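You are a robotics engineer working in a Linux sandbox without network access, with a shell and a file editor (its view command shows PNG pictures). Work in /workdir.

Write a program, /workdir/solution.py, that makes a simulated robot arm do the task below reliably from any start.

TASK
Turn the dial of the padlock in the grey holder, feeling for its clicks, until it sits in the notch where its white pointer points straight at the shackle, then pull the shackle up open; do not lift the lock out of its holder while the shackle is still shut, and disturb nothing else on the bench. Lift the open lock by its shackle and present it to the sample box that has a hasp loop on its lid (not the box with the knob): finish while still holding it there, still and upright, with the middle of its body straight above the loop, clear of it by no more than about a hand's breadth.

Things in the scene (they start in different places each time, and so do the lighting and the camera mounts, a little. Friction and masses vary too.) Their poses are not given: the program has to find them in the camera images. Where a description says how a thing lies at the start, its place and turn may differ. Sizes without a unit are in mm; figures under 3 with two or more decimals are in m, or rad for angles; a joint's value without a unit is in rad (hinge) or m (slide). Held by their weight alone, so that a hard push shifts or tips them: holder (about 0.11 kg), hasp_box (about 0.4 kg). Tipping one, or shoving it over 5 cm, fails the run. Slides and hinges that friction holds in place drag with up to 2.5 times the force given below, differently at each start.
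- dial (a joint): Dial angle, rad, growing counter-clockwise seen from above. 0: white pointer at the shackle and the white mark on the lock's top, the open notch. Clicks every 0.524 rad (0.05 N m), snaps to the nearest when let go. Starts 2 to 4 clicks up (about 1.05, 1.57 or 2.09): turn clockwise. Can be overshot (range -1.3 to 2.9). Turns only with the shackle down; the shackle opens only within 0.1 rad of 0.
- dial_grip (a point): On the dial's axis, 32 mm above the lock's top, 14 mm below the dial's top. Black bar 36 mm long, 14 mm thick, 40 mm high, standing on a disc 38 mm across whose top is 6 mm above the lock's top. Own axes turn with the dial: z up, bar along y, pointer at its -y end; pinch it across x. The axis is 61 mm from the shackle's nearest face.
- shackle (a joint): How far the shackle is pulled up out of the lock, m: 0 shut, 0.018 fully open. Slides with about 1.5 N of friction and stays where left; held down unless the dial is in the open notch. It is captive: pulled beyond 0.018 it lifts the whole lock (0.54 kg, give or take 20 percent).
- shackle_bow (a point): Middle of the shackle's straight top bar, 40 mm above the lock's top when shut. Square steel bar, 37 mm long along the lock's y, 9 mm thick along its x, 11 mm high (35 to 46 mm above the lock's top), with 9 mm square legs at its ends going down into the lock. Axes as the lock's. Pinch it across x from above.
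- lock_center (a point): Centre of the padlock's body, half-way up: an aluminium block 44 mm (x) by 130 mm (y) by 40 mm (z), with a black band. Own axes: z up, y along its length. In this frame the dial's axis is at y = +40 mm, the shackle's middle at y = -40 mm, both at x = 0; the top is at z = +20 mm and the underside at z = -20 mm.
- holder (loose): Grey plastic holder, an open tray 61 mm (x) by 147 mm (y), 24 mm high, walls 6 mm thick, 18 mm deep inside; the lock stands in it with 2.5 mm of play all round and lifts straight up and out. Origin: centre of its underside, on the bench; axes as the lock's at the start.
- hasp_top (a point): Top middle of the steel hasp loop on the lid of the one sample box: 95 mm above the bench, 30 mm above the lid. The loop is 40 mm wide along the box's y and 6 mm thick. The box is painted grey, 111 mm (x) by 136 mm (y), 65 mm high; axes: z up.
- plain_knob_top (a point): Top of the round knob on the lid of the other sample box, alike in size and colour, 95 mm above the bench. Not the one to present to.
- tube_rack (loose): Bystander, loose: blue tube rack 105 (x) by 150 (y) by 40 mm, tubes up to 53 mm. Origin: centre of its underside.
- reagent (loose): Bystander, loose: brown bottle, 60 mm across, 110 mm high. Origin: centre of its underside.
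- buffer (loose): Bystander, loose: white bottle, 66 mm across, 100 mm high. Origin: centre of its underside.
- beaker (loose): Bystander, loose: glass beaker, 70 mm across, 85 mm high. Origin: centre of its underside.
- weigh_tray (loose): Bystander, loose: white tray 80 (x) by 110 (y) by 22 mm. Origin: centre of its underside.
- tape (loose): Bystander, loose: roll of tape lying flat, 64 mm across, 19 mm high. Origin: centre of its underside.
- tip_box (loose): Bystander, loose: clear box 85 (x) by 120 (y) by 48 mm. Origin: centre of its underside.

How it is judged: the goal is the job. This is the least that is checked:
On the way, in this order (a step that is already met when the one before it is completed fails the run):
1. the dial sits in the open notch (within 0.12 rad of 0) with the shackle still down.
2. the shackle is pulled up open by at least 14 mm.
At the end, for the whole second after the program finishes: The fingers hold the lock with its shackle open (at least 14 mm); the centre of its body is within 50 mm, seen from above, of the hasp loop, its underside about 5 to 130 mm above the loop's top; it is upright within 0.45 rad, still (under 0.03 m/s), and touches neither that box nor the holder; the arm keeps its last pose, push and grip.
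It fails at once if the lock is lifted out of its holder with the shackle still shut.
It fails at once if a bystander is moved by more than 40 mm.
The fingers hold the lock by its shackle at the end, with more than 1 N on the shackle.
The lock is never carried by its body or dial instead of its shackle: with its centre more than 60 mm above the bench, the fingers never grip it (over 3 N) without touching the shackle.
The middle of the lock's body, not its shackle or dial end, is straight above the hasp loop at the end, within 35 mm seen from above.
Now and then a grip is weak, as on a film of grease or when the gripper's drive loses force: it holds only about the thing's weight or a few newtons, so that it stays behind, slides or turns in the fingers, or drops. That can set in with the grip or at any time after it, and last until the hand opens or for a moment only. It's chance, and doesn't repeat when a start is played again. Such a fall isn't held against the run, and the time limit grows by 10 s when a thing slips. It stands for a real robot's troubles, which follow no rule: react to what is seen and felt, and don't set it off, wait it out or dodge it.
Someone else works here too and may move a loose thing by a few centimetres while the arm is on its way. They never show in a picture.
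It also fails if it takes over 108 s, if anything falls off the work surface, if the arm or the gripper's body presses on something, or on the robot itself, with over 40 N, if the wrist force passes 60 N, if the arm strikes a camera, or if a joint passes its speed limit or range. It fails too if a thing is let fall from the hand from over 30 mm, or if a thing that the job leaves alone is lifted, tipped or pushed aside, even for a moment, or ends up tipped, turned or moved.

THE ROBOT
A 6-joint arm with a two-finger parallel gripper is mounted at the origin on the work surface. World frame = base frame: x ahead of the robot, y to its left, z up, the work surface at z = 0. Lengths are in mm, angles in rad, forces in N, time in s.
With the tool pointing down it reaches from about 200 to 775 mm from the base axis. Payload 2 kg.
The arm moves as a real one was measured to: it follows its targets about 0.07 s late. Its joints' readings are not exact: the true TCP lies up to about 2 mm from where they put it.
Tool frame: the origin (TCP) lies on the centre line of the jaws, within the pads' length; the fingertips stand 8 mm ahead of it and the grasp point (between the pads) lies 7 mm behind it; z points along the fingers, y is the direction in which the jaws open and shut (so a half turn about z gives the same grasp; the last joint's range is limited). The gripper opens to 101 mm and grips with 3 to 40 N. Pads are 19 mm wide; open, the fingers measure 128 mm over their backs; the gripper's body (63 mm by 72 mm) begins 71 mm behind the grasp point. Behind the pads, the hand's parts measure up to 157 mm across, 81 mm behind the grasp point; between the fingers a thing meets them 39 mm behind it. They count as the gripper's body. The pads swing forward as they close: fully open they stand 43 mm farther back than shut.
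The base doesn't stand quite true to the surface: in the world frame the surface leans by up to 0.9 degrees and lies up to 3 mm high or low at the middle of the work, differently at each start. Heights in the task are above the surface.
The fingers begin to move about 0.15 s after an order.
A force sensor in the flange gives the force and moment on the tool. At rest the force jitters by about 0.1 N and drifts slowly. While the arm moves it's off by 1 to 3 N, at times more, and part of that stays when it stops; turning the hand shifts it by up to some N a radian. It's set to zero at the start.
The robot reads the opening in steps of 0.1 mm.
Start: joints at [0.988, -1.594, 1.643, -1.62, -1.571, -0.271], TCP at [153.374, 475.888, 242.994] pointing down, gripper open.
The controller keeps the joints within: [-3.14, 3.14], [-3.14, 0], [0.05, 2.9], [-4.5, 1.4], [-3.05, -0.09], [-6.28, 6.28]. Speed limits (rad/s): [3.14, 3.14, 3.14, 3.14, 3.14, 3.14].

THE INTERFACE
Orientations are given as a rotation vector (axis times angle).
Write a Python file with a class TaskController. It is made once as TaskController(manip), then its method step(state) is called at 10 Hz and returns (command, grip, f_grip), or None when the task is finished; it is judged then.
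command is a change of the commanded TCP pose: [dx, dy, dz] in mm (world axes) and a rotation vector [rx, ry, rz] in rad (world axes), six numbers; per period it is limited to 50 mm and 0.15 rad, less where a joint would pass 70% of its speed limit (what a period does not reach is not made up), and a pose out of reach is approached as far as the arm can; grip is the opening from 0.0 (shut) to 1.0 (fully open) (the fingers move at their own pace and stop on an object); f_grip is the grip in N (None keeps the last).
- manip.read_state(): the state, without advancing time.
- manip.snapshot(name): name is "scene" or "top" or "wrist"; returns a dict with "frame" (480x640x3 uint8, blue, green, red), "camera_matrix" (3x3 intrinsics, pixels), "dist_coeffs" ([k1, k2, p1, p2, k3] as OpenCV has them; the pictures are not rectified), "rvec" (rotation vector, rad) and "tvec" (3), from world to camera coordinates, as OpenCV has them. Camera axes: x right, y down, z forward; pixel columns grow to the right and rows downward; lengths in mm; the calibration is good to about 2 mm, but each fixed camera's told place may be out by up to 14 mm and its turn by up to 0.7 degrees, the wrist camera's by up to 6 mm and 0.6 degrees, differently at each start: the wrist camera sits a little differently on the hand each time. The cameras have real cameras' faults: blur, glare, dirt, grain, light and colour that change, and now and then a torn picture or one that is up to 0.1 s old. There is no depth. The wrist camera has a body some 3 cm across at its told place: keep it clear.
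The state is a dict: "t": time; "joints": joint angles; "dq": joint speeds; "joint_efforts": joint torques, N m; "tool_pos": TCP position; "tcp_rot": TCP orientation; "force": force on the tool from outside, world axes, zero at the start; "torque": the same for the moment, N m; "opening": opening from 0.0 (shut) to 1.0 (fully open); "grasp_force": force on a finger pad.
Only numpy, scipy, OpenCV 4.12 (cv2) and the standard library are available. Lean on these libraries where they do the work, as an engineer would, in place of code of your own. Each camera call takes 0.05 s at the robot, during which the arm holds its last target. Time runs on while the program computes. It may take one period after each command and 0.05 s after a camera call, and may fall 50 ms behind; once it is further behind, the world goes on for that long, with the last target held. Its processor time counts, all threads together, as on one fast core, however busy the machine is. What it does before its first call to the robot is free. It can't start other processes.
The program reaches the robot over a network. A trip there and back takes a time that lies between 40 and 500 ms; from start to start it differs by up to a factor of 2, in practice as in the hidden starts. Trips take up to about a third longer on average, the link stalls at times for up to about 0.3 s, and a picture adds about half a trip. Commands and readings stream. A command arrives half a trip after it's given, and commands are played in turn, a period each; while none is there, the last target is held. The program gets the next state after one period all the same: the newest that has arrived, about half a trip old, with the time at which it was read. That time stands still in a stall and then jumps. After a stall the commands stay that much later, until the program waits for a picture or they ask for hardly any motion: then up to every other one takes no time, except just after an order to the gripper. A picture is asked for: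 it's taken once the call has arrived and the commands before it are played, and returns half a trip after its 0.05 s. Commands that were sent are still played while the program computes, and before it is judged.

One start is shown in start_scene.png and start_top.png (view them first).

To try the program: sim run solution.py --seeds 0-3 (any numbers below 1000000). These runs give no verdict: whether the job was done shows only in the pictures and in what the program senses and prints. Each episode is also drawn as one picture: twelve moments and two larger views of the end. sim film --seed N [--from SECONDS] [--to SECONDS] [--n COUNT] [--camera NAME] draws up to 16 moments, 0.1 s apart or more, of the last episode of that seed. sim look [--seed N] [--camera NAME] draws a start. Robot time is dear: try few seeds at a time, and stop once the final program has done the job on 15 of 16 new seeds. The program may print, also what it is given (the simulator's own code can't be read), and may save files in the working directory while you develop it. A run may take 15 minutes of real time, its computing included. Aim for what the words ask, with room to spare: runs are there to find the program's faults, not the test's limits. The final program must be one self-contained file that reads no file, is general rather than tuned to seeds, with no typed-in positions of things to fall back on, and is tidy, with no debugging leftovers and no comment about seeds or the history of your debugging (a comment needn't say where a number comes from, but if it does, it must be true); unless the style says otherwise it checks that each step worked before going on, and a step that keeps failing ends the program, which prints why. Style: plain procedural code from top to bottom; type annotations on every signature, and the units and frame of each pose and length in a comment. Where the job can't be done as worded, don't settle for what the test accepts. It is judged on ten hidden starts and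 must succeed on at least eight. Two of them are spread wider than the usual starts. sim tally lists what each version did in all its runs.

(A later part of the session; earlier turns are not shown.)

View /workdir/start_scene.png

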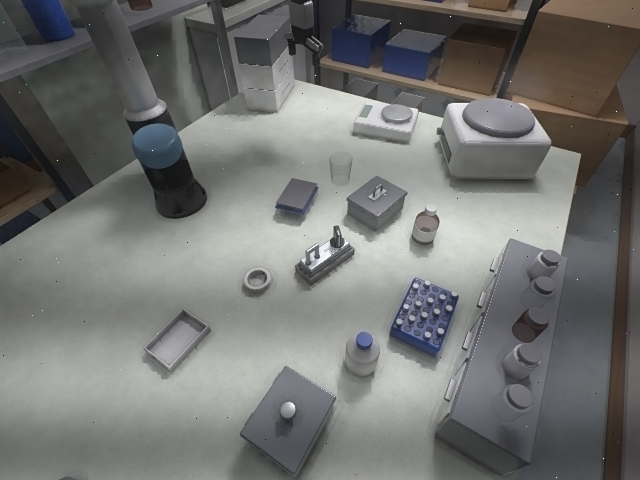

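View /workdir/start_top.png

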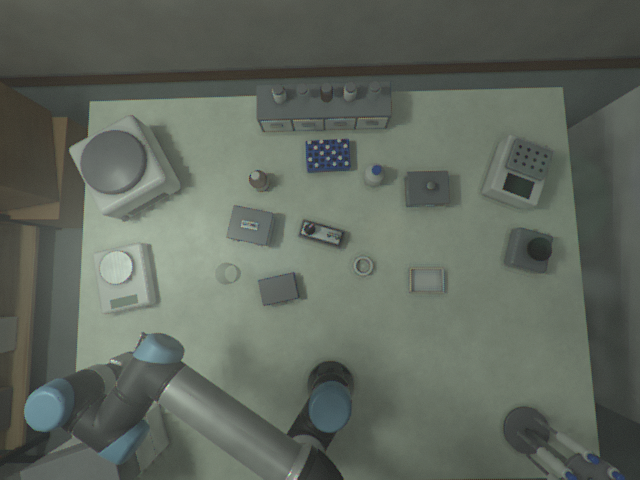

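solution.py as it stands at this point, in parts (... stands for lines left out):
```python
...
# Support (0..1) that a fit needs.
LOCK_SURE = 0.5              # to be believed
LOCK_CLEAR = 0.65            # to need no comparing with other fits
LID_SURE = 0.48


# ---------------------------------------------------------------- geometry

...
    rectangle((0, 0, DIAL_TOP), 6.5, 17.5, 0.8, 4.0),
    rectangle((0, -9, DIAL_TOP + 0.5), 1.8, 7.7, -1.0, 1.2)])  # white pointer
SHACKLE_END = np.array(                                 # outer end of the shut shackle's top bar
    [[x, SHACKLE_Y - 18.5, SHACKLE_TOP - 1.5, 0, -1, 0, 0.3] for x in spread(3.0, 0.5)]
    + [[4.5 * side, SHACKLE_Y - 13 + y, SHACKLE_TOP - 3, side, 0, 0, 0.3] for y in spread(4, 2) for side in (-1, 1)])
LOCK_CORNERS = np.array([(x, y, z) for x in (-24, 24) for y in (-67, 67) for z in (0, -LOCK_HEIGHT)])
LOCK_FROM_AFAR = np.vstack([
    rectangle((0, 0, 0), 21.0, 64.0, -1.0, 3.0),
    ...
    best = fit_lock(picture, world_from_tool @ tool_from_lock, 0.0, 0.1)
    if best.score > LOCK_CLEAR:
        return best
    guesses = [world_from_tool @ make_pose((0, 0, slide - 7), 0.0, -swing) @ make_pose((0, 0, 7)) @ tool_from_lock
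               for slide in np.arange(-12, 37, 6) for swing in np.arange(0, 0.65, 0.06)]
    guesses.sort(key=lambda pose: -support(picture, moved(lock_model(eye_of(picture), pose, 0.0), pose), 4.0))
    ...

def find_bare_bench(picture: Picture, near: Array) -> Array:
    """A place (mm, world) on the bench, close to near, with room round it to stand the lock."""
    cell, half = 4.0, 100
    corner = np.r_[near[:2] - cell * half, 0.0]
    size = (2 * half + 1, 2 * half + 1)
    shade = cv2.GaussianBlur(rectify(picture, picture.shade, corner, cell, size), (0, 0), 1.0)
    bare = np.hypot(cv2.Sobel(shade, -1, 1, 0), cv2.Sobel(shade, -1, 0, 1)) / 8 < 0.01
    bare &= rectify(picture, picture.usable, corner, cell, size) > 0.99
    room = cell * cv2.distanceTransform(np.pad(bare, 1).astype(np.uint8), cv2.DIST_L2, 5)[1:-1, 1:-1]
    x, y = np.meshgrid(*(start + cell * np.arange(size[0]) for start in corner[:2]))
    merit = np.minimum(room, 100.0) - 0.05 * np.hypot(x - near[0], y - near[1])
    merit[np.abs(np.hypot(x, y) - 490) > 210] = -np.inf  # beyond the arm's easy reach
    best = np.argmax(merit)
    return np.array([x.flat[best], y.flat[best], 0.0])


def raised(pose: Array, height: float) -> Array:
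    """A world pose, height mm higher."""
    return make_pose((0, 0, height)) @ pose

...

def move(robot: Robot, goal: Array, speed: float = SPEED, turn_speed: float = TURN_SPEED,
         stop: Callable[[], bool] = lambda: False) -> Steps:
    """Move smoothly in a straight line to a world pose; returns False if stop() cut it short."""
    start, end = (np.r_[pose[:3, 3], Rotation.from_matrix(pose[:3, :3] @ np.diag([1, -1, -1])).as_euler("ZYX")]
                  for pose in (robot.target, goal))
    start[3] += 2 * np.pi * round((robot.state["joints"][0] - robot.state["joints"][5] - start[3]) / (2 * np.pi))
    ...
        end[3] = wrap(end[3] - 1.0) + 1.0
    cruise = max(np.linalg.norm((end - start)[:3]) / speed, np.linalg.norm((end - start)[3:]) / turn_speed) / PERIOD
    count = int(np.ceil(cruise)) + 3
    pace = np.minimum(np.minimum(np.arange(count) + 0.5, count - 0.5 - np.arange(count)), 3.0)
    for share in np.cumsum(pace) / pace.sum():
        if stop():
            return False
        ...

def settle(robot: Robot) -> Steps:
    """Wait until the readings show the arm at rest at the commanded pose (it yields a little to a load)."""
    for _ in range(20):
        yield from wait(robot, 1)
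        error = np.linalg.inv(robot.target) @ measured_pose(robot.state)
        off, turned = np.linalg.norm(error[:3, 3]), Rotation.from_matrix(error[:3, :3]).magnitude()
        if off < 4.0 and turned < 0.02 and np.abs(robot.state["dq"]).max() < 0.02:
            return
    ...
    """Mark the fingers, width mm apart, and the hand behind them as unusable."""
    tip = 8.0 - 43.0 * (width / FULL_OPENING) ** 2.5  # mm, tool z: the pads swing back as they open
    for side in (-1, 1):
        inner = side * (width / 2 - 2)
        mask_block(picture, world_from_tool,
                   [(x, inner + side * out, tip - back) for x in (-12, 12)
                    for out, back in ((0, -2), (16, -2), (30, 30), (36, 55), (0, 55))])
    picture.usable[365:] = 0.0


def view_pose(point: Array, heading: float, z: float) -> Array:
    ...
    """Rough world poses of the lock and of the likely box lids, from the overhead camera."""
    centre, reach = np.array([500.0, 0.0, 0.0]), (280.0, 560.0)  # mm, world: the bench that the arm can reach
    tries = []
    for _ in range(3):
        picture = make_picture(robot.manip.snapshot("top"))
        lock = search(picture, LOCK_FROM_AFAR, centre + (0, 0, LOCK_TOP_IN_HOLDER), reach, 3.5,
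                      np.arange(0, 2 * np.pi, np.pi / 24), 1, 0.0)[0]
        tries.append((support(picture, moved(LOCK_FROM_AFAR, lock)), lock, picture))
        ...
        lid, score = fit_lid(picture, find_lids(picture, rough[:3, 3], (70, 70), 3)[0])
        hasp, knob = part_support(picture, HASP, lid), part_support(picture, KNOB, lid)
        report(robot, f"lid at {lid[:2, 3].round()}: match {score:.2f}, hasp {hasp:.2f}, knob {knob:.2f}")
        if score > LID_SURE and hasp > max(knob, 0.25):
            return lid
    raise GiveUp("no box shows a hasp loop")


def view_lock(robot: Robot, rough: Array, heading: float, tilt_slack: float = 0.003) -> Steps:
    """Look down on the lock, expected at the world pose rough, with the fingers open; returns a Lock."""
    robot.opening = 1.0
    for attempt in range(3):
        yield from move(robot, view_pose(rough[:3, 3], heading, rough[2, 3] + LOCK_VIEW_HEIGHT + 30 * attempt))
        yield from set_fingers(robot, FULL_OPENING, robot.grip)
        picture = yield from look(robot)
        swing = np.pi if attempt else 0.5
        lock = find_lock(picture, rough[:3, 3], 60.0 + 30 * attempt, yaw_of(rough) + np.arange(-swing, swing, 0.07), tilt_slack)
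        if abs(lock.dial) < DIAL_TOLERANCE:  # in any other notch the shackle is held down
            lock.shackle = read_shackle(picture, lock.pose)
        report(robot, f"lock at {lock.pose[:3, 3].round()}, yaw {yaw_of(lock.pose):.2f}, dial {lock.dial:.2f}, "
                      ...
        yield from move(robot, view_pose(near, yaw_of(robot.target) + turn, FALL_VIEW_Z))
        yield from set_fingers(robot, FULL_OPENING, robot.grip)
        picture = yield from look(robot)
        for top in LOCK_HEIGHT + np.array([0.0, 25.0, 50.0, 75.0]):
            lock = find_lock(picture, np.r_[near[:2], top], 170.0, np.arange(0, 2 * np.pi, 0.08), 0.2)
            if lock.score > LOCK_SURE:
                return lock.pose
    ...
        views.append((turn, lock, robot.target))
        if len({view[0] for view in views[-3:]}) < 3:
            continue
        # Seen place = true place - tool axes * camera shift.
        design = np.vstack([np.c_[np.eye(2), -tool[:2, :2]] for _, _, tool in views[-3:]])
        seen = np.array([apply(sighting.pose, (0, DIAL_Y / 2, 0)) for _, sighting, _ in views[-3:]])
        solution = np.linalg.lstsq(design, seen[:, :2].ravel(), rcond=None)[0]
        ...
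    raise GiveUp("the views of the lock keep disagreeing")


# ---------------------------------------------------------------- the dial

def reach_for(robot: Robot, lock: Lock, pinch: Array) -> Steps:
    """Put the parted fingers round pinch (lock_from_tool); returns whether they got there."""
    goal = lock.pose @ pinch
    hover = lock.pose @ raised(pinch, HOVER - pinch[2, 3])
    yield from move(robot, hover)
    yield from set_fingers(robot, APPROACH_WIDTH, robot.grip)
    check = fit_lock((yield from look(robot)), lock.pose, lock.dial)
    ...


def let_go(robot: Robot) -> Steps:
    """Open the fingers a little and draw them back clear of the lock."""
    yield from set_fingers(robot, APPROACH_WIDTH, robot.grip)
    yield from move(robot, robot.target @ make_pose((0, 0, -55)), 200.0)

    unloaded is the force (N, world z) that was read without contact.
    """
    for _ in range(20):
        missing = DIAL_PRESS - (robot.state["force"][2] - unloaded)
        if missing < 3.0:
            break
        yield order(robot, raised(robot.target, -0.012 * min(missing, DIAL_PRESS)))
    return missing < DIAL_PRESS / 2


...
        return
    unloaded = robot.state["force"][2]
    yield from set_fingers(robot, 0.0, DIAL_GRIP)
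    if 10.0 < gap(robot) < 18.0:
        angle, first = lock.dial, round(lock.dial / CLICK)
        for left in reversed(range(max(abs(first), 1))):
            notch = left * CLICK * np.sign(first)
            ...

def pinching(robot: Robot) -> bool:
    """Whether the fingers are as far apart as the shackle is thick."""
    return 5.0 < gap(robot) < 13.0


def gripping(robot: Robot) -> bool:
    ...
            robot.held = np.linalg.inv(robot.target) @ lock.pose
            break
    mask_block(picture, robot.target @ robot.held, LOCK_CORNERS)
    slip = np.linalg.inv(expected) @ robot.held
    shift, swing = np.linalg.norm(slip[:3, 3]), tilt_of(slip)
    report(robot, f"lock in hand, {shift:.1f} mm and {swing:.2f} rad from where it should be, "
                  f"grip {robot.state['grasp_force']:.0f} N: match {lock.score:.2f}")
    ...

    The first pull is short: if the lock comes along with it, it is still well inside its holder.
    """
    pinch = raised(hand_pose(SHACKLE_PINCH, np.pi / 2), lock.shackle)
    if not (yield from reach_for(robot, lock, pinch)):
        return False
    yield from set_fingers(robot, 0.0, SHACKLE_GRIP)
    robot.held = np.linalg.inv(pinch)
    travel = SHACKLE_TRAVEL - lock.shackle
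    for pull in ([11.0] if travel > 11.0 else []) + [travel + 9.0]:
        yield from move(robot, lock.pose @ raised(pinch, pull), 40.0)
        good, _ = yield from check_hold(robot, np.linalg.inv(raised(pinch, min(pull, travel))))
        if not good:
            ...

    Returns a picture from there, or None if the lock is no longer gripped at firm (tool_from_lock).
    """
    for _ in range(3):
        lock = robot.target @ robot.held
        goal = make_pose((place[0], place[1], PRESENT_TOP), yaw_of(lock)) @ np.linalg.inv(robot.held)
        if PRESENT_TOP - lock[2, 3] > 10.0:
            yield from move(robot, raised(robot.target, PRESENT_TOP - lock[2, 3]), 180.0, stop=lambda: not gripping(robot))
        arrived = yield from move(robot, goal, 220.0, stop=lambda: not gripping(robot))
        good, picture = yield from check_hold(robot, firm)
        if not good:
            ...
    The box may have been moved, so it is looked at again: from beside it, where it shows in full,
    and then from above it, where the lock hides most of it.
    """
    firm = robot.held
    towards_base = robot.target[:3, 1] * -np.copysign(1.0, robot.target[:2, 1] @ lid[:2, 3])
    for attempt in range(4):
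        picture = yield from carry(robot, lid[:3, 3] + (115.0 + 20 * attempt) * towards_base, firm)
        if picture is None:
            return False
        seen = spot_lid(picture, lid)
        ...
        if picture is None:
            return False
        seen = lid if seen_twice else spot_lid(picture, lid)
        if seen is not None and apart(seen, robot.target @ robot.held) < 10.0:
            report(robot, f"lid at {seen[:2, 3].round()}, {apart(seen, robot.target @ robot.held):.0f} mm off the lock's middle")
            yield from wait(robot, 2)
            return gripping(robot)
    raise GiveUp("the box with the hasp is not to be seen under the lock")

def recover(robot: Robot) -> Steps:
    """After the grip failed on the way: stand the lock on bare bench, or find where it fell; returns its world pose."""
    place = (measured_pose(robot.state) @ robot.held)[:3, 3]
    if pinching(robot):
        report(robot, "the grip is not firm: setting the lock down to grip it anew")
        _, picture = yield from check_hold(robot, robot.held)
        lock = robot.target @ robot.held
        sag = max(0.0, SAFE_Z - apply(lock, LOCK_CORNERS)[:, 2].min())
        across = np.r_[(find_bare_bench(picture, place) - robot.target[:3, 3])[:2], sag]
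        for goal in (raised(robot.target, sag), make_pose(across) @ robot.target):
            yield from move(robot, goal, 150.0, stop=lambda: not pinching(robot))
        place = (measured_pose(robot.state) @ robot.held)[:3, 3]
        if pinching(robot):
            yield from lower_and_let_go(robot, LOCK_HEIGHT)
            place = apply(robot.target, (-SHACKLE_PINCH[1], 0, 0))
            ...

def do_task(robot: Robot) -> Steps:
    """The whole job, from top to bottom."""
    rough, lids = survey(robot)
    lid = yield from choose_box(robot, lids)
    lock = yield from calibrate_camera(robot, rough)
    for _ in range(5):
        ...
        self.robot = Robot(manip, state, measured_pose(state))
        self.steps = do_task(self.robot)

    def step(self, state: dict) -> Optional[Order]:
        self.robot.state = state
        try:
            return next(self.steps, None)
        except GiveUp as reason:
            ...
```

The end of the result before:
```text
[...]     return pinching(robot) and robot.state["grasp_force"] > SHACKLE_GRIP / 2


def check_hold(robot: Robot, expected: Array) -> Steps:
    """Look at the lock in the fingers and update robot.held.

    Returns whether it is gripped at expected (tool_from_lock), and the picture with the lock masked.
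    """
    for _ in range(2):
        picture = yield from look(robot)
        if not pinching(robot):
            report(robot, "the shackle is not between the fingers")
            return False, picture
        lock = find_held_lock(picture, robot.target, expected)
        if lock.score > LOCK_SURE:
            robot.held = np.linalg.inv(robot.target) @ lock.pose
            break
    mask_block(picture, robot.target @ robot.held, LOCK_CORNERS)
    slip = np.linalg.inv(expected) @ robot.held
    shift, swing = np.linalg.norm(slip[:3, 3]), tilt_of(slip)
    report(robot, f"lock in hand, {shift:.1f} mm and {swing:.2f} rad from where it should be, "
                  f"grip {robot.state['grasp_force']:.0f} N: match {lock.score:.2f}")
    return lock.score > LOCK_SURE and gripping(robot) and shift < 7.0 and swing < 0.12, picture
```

```bash
cd /workdir; python3 - <<'E'
s=open('p1.py').read()+open('p2.py').read()
def rep(a,b):
    global s
    assert a in s,a
    s=s.replace(a,b)
rep("SHACKLE_TOP - 1.5, 0, -1","SHACKLE_TOP - 0.5, 0, -1")
rep("""        lock = find_lock(picture, rough[:3, 3], 60.0 + 30 * attempt, yaw_of(rough) + np.arange(-swing, swing, 0.07), tilt_slack)
""","""        yaws = yaw_of(rough) + np.arange(-swing, swing, 0.07)
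        lock = find_lock(picture, rough[:3, 3], 60.0 + 30 * attempt, yaws, tilt_slack)
""")
rep('''with the fingers open; returns a Lock."""
    robot.opening = 1.0
    for attempt in range(3):
''','''with the fingers open; returns a Lock.

    Each further attempt looks from 30 mm higher and searches more widely.
    """
    robot.opening = 1.0
    for attempt in range(3):
''')
rep("""    for _ in range(3):
        lock = robot.target @ robot.held
""","""    def slipping() -> bool:
        return not gripping(robot)

    for _ in range(3):
        lock = robot.target @ robot.held  # world pose
""")
rep("180.0, stop=lambda: not gripping(robot))","180.0, stop=slipping)")
rep("220.0, stop=lambda: not gripping(robot))","220.0, stop=slipping)")
rep("""        if seen is not None and apart(seen, robot.target @ robot.held) < 10.0:
            report(robot, f"lid at {seen[:2, 3].round()}, {apart(seen, robot.target @ robot.held):.0f} mm off the lock's middle")
""","""        miss = np.inf if seen is None else apart(seen, robot.target @ robot.held)  # mm
        if miss < 10.0:
            report(robot, f"lid at {seen[:2, 3].round()}, {miss:.0f} mm off the lock's middle")
""")
rep("    firm = robot.held\n","    firm = robot.held  # tool_from_lock\n")
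rep("""        picture = yield from carry(robot, lid[:3, 3] + (115.0 + 20 * attempt) * towards_base, firm)
""","""        beside = lid[:3, 3] + (115.0 + 20 * attempt) * towards_base  # mm, world
        picture = yield from carry(robot, beside, firm)
""")
rep("hasp > max(knob, 0.25)","hasp > max(knob, HASP_SURE)")
rep("LID_SURE = 0.48\n","LID_SURE = 0.48\nHASP_SURE = 0.36\n")
rep('''    for _ in range(20):
        yield from wait(robot, 1)
        error = np.linalg.inv(robot.target) @ measured_pose(robot.state)
''','''    for _ in range(30):
        yield from wait(robot, 1)
        error = np.linalg.inv(robot.target) @ measured_pose(robot.state)  # mm and rad, tool frame
''')
rep("    picture.usable[365:] = 0.0\n","    picture.usable[365:] = 0.0  # the gripper's body fills the bottom rows\n")
rep("        inner = side * (width / 2 - 2)\n","        inner = side * (width / 2 - 2)  # mm, tool y; the finger widens outwards behind its tip\n")
rep('''    """Move smoothly in a straight line to a world pose; returns False if stop() cut it short."""
''','''    """Move in a straight line to a world pose at speed (mm/s, rad/s); returns False if stop() cut it short."""
    # Position (mm, world), then heading and the two tilts (rad); the joints tell the heading's whole turns.
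''')
rep("    pace = np.minimum(np.minimum(np.arange(count) + 0.5, count - 0.5 - np.arange(count)), 3.0)\n","    pace = np.minimum(np.minimum(np.arange(count) + 0.5, count - 0.5 - np.arange(count)), 3.0)  # ramped ends\n")
rep('''    """A world pose, height mm higher."""''','''    """A pose, height mm higher along the z axis of the frame that it is given in."""''')
rep("    cell, half = 4.0, 100\n","    cell, half = 4.0, 100  # mm; cells from the middle to the grid's edge\n")
rep("- 490) > 210] = -np.inf  # beyond the arm's easy reach","- 490) > 210] = -np.inf  # the arm's easy reach: 280 to 700 mm from its base")
rep("    room = cell * cv2","    # Distance (mm) from each cell to the nearest edge or hidden cell.\n    room = cell * cv2")
rep("    guesses = [world_from_tool @","    # Slides (mm, tool z) and swings (rad) about the grasp point, 7 mm behind the TCP.\n    guesses = [world_from_tool @")
rep("        for top in LOCK_HEIGHT + np.array([0.0, 25.0, 50.0, 75.0]):\n","        for top in LOCK_HEIGHT + np.array([0.0, 25.0, 50.0, 75.0]):  # mm, world z\n")
rep("        # Seen place = true place - tool axes * camera shift.\n","        # Seen place = true place - tool axes * camera shift (mm, world x and y).\n")
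rep("    goal = lock.pose @ pinch\n    hover = lock.pose @ raised(pinch, HOVER - pinch[2, 3])\n","    goal = lock.pose @ pinch  # world_from_tool, as is hover\n    hover = lock.pose @ raised(pinch, HOVER - pinch[2, 3])\n")
rep('"""Open the fingers a little and draw them back clear of the lock."""','"""Open the fingers a little and draw them back 55 mm along the tool\'s z, clear of the lock."""')
rep("-0.012 * min(missing, DIAL_PRESS)))\n","-0.012 * min(missing, DIAL_PRESS)))  # mm per N\n")
rep("    if 10.0 < gap(robot) < 18.0:\n","    if 10.0 < gap(robot) < 18.0:  # mm: the bar is 14 thick\n")
rep("    return 5.0 < gap(robot) < 13.0\n","    return 5.0 < gap(robot) < 13.0  # mm: it is 9 thick\n")
rep("    slip = np.linalg.inv(expected) @ robot.held\n","    slip = np.linalg.inv(expected) @ robot.held  # mm and rad, lock frame\n")
rep("    pinch = raised(hand_pose(SHACKLE_PINCH, np.pi / 2), lock.shackle)\n","    pinch = raised(hand_pose(SHACKLE_PINCH, np.pi / 2), lock.shackle)  # lock_from_tool\n")
rep("+ [travel + 9.0]:\n","+ [travel + 9.0]:  # mm, lock z\n")
rep("    place = (measured_pose(robot.state) @ robot.held)[:3, 3]\n    if pinching(robot):\n        report","    place = (measured_pose(robot.state) @ robot.held)[:3, 3]  # mm, world\n    if pinching(robot):\n        report")
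rep("        lock = robot.target @ robot.held\n        sag","        lock = robot.target @ robot.held  # world pose; sag and across are mm, world\n        sag")
rep("# ---------------------------------------------------------------- the dial\n","# ---------------------------------------------------------------- pinching, and the dial\n")
rep("    def step(self, state: dict) -> Optional[Order]:\n",'    def step(self, state: dict) -> Optional[Order]:\n        """The next order, or None when the job is done or given up."""\n')
rep("    rough, lids = survey(robot)\n","    rough, lids = survey(robot)  # world poses, as is lid\n")
rep("LOCK_CORNERS = np.array(","LOCK_CORNERS = np.array(  # mm, lock frame, with a margin\n    ")
open('solution.py','w').write(s)
E
awk 'length>120{print FILENAME": "FNR": "length}' solution.py; python3 -c "import solution"; sed -n '/^def lower_and/,$p' solution.py; sim run solution.py --seeds 100-103
```

```text
def lower_and_let_go(robot: Robot, rest_top: float) -> Steps:
    """Lower the held lock until it stands with its top at world height rest_top (mm), and let go."""
    if pinching(robot):
        # The shackle sliding back in takes up the last 6 mm.
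        drop = max(0.0, robot.target[2, 3] - (rest_top + np.linalg.inv(robot.held)[2, 3] - 6.0))
        goal, loaded = raised(robot.target, -drop), robot.state["force"][2]
        if drop > 45.0:
            yield from move(robot, raised(goal, 45.0), 120.0, stop=lambda: robot.state["force"][2] - loaded > 9.0)
        yield from move(robot, goal, 40.0, stop=lambda: robot.state["force"][2] - loaded > 15.0)
        yield from settle(robot)
    yield from let_go(robot)


def pull_open(robot: Robot, lock: Lock) -> Steps:
    """Pinch the shackle, pull it open and take the lock's weight; returns False, the hand free, if that failed.

    The first pull is short: if the lock comes along with it, it is still well inside its holder.
    """
    pinch = raised(hand_pose(SHACKLE_PINCH, np.pi / 2), lock.shackle)  # lock_from_tool
    if not (yield from reach_for(robot, lock, pinch)):
        return False
    yield from set_fingers(robot, 0.0, SHACKLE_GRIP)
    robot.held = np.linalg.inv(pinch)
    travel = SHACKLE_TRAVEL - lock.shackle
    for pull in ([11.0] if travel > 11.0 else []) + [travel + 9.0]:  # mm, lock z
        yield from move(robot, lock.pose @ raised(pinch, pull), 40.0)
        good, _ = yield from check_hold(robot, np.linalg.inv(raised(pinch, min(pull, travel))))
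        if not good:
            report(robot, "the shackle did not come up with the fingers")
            yield from lower_and_let_go(robot, lock.pose[2, 3])
            return False
    report(robot, "the shackle is open and carries the lock")
    return True


# ---------------------------------------------------------------- presenting

def carry(robot: Robot, place: Array, firm: Array) -> Steps:
    """Carry the lock, upright and at the presenting height, to above place (mm, world).

    Returns a picture from there, or None if the lock is no longer gripped at firm (tool_from_lock).
    """
    def slipping() -> bool:
        return not gripping(robot)

    for _ in range(3):
        lock = robot.target @ robot.held  # world pose
        goal = make_pose((place[0], place[1], PRESENT_TOP), yaw_of(lock)) @ np.linalg.inv(robot.held)
        if PRESENT_TOP - lock[2, 3] > 10.0:
            yield from move(robot, raised(robot.target, PRESENT_TOP - lock[2, 3]), 180.0, stop=slipping)
        arrived = yield from move(robot, goal, 220.0, stop=slipping)
        good, picture = yield from check_hold(robot, firm)
        if not good:
            break
        if arrived:
            return picture
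    return None


def present(robot: Robot, lid: Array) -> Steps:
    """Hold the lock above the loop on the lid last seen at this world pose; returns False if the grip fails.

    The box may have been moved, so it is looked at again: from beside it, where it shows in full,
    and then from above it, where the lock hides most of it.
    """
    firm = robot.held  # tool_from_lock
    towards_base = robot.target[:3, 1] * -np.copysign(1.0, robot.target[:2, 1] @ lid[:2, 3])
    for attempt in range(4):
        beside = lid[:3, 3] + (115.0 + 20 * attempt) * towards_base  # mm, world
        picture = yield from carry(robot, beside, firm)
        if picture is None:
            return False
        seen = spot_lid(picture, lid)
        if seen is None:
            continue
        lid, seen_twice = seen, attempt > 0 and apart(seen, lid) < 10.0
        picture = yield from carry(robot, lid[:3, 3], firm)
        if picture is None:
            return False
        seen = lid if seen_twice else spot_lid(picture, lid)
        miss = np.inf if seen is None else apart(seen, robot.target @ robot.held)  # mm
        if miss < 10.0:
            report(robot, f"lid at {seen[:2, 3].round()}, {miss:.0f} mm off the lock's middle")
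            yield from wait(robot, 2)
            return gripping(robot)
    raise GiveUp("the box with the hasp is not to be seen under the lock")


def recover(robot: Robot) -> Steps:
    """After the grip failed on the way: stand the lock on bare bench, or find where it fell; returns its world pose."""
    place = (measured_pose(robot.state) @ robot.held)[:3, 3]  # mm, world
    if pinching(robot):
        report(robot, "the grip is not firm: setting the lock down to grip it anew")
        _, picture = yield from check_hold(robot, robot.held)
        lock = robot.target @ robot.held  # world pose; sag and across are mm, world
        sag = max(0.0, SAFE_Z - apply(lock, LOCK_CORNERS)[:, 2].min())
        across = np.r_[(find_bare_bench(picture, place) - robot.target[:3, 3])[:2], sag]
        for goal in (raised(robot.target, sag), make_pose(across) @ robot.target):
            yield from move(robot, goal, 150.0, stop=lambda: not pinching(robot))
        place = (measured_pose(robot.state) @ robot.held)[:3, 3]
        if pinching(robot):
            yield from lower_and_let_go(robot, LOCK_HEIGHT)
            place = apply(robot.target, (-SHACKLE_PINCH[1], 0, 0))
            return make_pose((*place[:2], LOCK_HEIGHT), yaw_of(lock))
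    report(robot, "the lock has fallen")
    return (yield from find_fallen_lock(robot, place))


# ---------------------------------------------------------------- the job

def do_task(robot: Robot) -> Steps:
    """The whole job, from top to bottom."""
    rough, lids = survey(robot)  # world poses, as is lid
    lid = yield from choose_box(robot, lids)
    lock = yield from calibrate_camera(robot, rough)
    for _ in range(5):
        lock = yield from set_dial(robot, lock)
        rough = lock.pose
        if (yield from pull_open(robot, lock)):
            if (yield from present(robot, lid)):
                report(robot, "done: the open lock is held above the hasp loop")
                return
            rough = yield from recover(robot)
        lock = yield from view_from_dial_end(robot, rough)
    raise GiveUp("the lock cannot be opened and held by its shackle")


class TaskController:
    """Hands the job's orders to the robot, one per period."""

    def __init__(self, manip: Any) -> None:
        state = manip.read_state()
        self.robot = Robot(manip, state, measured_pose(state))
        self.steps = do_task(self.robot)

    def step(self, state: dict) -> Optional[Order]:
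        """The next order, or None when the job is done or given up."""
        self.robot.state = state
        try:
            return next(self.steps, None)
        except GiveUp as reason:
            report(self.robot, f"giving up: {reason}")
            return None
seed 100: ran (55.04 s, 0.78 s of it while the program computed)
  peaks (forces smoothed over 0.04 s; joint_speed as a share of its limit): {'wrist_N': 12.34, 'joint_speed': 0.4}
  printed:
      3.3 s  lid at [455. 355.]: match 0.69, hasp 0.71, knob 0.42
      6.9 s  lock at [574.  32.  45.], yaw -0.37, dial 1.91, shackle 0 mm: match 0.74
      9.5 s  lock at [570.  28.  46.], yaw -0.37, dial 1.87, shackle 0 mm: match 0.77
     12.0 s  lock at [574.  23.  45.], yaw -0.37, dial 1.86, shackle 0 mm: match 0.78
     12.0 s  wrist camera is off by [ 4.5  0.3 -0.4] mm, misfit 0.3 mm
     20.6 s  felt a click of 0.03 N m, 3 to go
     23.9 s  lock at [574.  27.  45.], yaw -0.38, dial 1.57, shackle 0 mm: match 0.78
     32.7 s  felt a click of 0.13 N m, 2 to go
     34.3 s  felt a click of 0.12 N m, 1 to go
     35.9 s  felt a click of 0.14 N m, 0 to go
     38.3 s  lock at [574.  27.  44.], yaw -0.39, dial -0.00, shackle 0 mm: match 0.76
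     45.0 s  lock in hand, 1.3 mm and 0.01 rad from where it should be, grip 34 N: match 0.78
     46.6 s  lock in hand, 0.8 mm and 0.00 rad from where it should be, grip 35 N: match 0.78
     46.6 s  the shackle is open and carries the lock
     50.8 s  lock in hand, 0.4 mm and 0.00 rad from where it should be, grip 35 N: match 0.78
     52.7 s  lock in hand, 0.5 mm and 0.00 rad from where it should be, grip 35 N: match 0.77
     52.7 s  lid at [458. 360.], 2 mm off the lock's middle
     53.5 s  done: the open lock is held above the hasp loop
seed 101: ran (48.27 s, 0.66 s of it while the program computed)
  peaks (forces smoothed over 0.04 s; joint_speed as a share of its limit): {'wrist_N': 10.89, 'joint_speed': 0.41}
  printed:
      4.7 s  lid at [ 436. -228.]: match 0.66, hasp 0.29, knob 0.83
      7.6 s  lid at [425. 209.]: match 0.64, hasp 0.68, knob 0.29
     11.0 s  lock at [ 633. -129.   48.], yaw 0.04, dial 2.14, shackle 0 mm: match 0.80
     13.4 s  lock at [ 628. -131.   48.], yaw 0.04, dial 2.15, shackle 0 mm: match 0.78
     15.8 s  lock at [ 631. -136.   48.], yaw 0.04, dial 2.10, shackle 0 mm: match 0.78
     15.8 s  wrist camera is off by [3.6 0.2 2.1] mm, misfit 0.2 mm
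     24.9 s  felt a click of 0.18 N m, 3 to go
     26.9 s  felt a click of 0.18 N m, 2 to go
     28.4 s  felt a click of 0.21 N m, 1 to go
     30.1 s  felt a click of 0.16 N m, 0 to go
     32.5 s  lock at [ 632. -132.   45.], yaw 0.03, dial -0.01, shackle 2 mm: match 0.77
     38.6 s  lock in hand, 1.2 mm and 0.01 rad from where it should be, grip 34 N: match 0.81
     40.0 s  lock in hand, 1.4 mm and 0.02 rad from where it should be, grip 35 N: match 0.81
     40.0 s  the shackle is open and carries the lock
     44.4 s  lock in hand, 0.5 mm and 0.00 rad from where it should be, grip 35 N: match 0.80
     46.1 s  lock in hand, 0.6 mm and 0.00 rad from where it should be, grip 35 N: match 0.76
     46.1 s  lid at [429. 213.], 3 mm off the lock's middle
     46.7 s  done: the open lock is held above the hasp loop
seed 102: ran (46.67 s, 1.44 s of it while the program computed)
  peaks (forces smoothed over 0.04 s; joint_speed as a share of its limit): {'wrist_N': 12.71, 'joint_speed': 0.51}; upsets: ['hasp_box was moved 26 mm at 4.7 s']
  printed:
      5.7 s  lid at [ 596. -358.]: match 0.68, hasp 0.62, knob 0.33
      8.8 s  lock at [632.  -8.  37.], yaw 0.03, dial 2.12, shackle 0 mm: match 0.69
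     11.2 s  lock at [632.  -6.  37.], yaw 0.03, dial 2.12, shackle 0 mm: match 0.67
     13.8 s  lock at [630.  -7.  37.], yaw 0.02, dial 2.10, shackle 0 mm: match 0.58
     13.8 s  wrist camera is off by [-0.4  0.9 -8.9] mm, misfit 0.1 mm
     22.9 s  felt a click of 0.13 N m, 3 to go
     24.5 s  felt a click of 0.13 N m, 2 to go
     26.1 s  felt a click of 0.14 N m, 1 to go
     28.1 s  felt a click of 0.12 N m, 0 to go
     30.5 s  lock at [631.  -7.  46.], yaw 0.02, dial -0.01, shackle 1 mm: match 0.60
     36.8 s  lock in hand, 2.3 mm and 0.01 rad from where it should be, grip 34 N: match 0.64
     38.3 s  lock in hand, 0.6 mm and 0.01 rad from where it should be, grip 36 N: match 0.58
     38.3 s  the shackle is open and carries the lock
     42.4 s  lock in hand, 0.5 mm and 0.01 rad from where it should be, grip 36 N: match 0.60
     44.4 s  lock in hand, 0.4 mm and 0.00 rad from where it should be, grip 36 N: match 0.61
     44.4 s  lid at [ 596. -358.], 4 mm off the lock's middle
     45.1 s  done: the open lock is held above the hasp loop
seed 103: ran (48.16 s, 0.68 s of it while the program computed)
  peaks (forces smoothed over 0.04 s; joint_speed as a share of its limit): {'wrist_N': 12.99, 'joint_speed': 0.42}; upsets: ['hasp_box was moved 18 mm at 2.2 s']
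  printed:
      3.1 s  lid at [466. 316.]: match 0.70, hasp 0.59, knob 0.37
      7.1 s  lock at [ 638. -152.   43.], yaw 0.48, dial 2.11, shackle 0 mm: match 0.79
      9.8 s  lock at [ 635. -158.   44.], yaw 0.48, dial 2.12, shackle 0 mm: match 0.77
     12.4 s  lock at [ 642. -160.   44.], yaw 0.48, dial 2.10, shackle 0 mm: match 0.76
     12.4 s  wrist camera is off by [ 4.  -2.8 -2.5] mm, misfit 0.1 mm
     22.9 s  felt a click of 0.08 N m, 3 to go
     24.5 s  felt a click of 0.07 N m, 2 to go
     26.1 s  felt a click of 0.13 N m, 1 to go
     27.7 s  felt a click of 0.12 N m, 0 to go
     30.4 s  lock at [ 640. -156.   46.], yaw 0.47, dial -0.00, shackle 0 mm: match 0.76
     37.2 s  lock in hand, 0.5 mm and 0.01 rad from where it should be, grip 34 N: match 0.78
     38.9 s  lock in hand, 2.3 mm and 0.01 rad from where it should be, grip 35 N: match 0.77
     38.9 s  the shackle is open and carries the lock
     43.7 s  lock in hand, 0.6 mm and 0.01 rad from where it should be, grip 35 N: match 0.79
     45.7 s  lock in hand, 0.9 mm and 0.01 rad from where it should be, grip 35 N: match 0.79
     45.7 s  lid at [466. 320.], 1 mm off the lock's middle
     46.5 s  done: the open lock is held above the hasp loop
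seed 100 drawn, picture: /workdir/pics/film_23_100.png
seed 101 drawn, picture: /workdir/pics/film_23_101.png
seed 102 drawn, picture: /workdir/pics/film_23_102.png
seed 103 drawn, picture: /workdir/pics/film_23_103.png
4 run
```

View /workdir/pics/film_23_102.png

```bash
cd /workdir; mkdir -p wr; for s in 102 $(seq 40 58); do f=$(sim look --seed $s --camera wrist | awk '{print $2}'); mv $f wr/$s.png; done; python3 -c "
import cv2,numpy as np
I=[cv2.resize(cv2.imread(f'wr/{i}.png'),(384,288),interpolation=cv2.INTER_AREA) for i in [102]+list(range(40,59))]
cv2.imwrite('m.png',np.vstack([np.hstack(I[i:i+5]) for i in range(0,20,5)]))"
```

View /workdir/m.png

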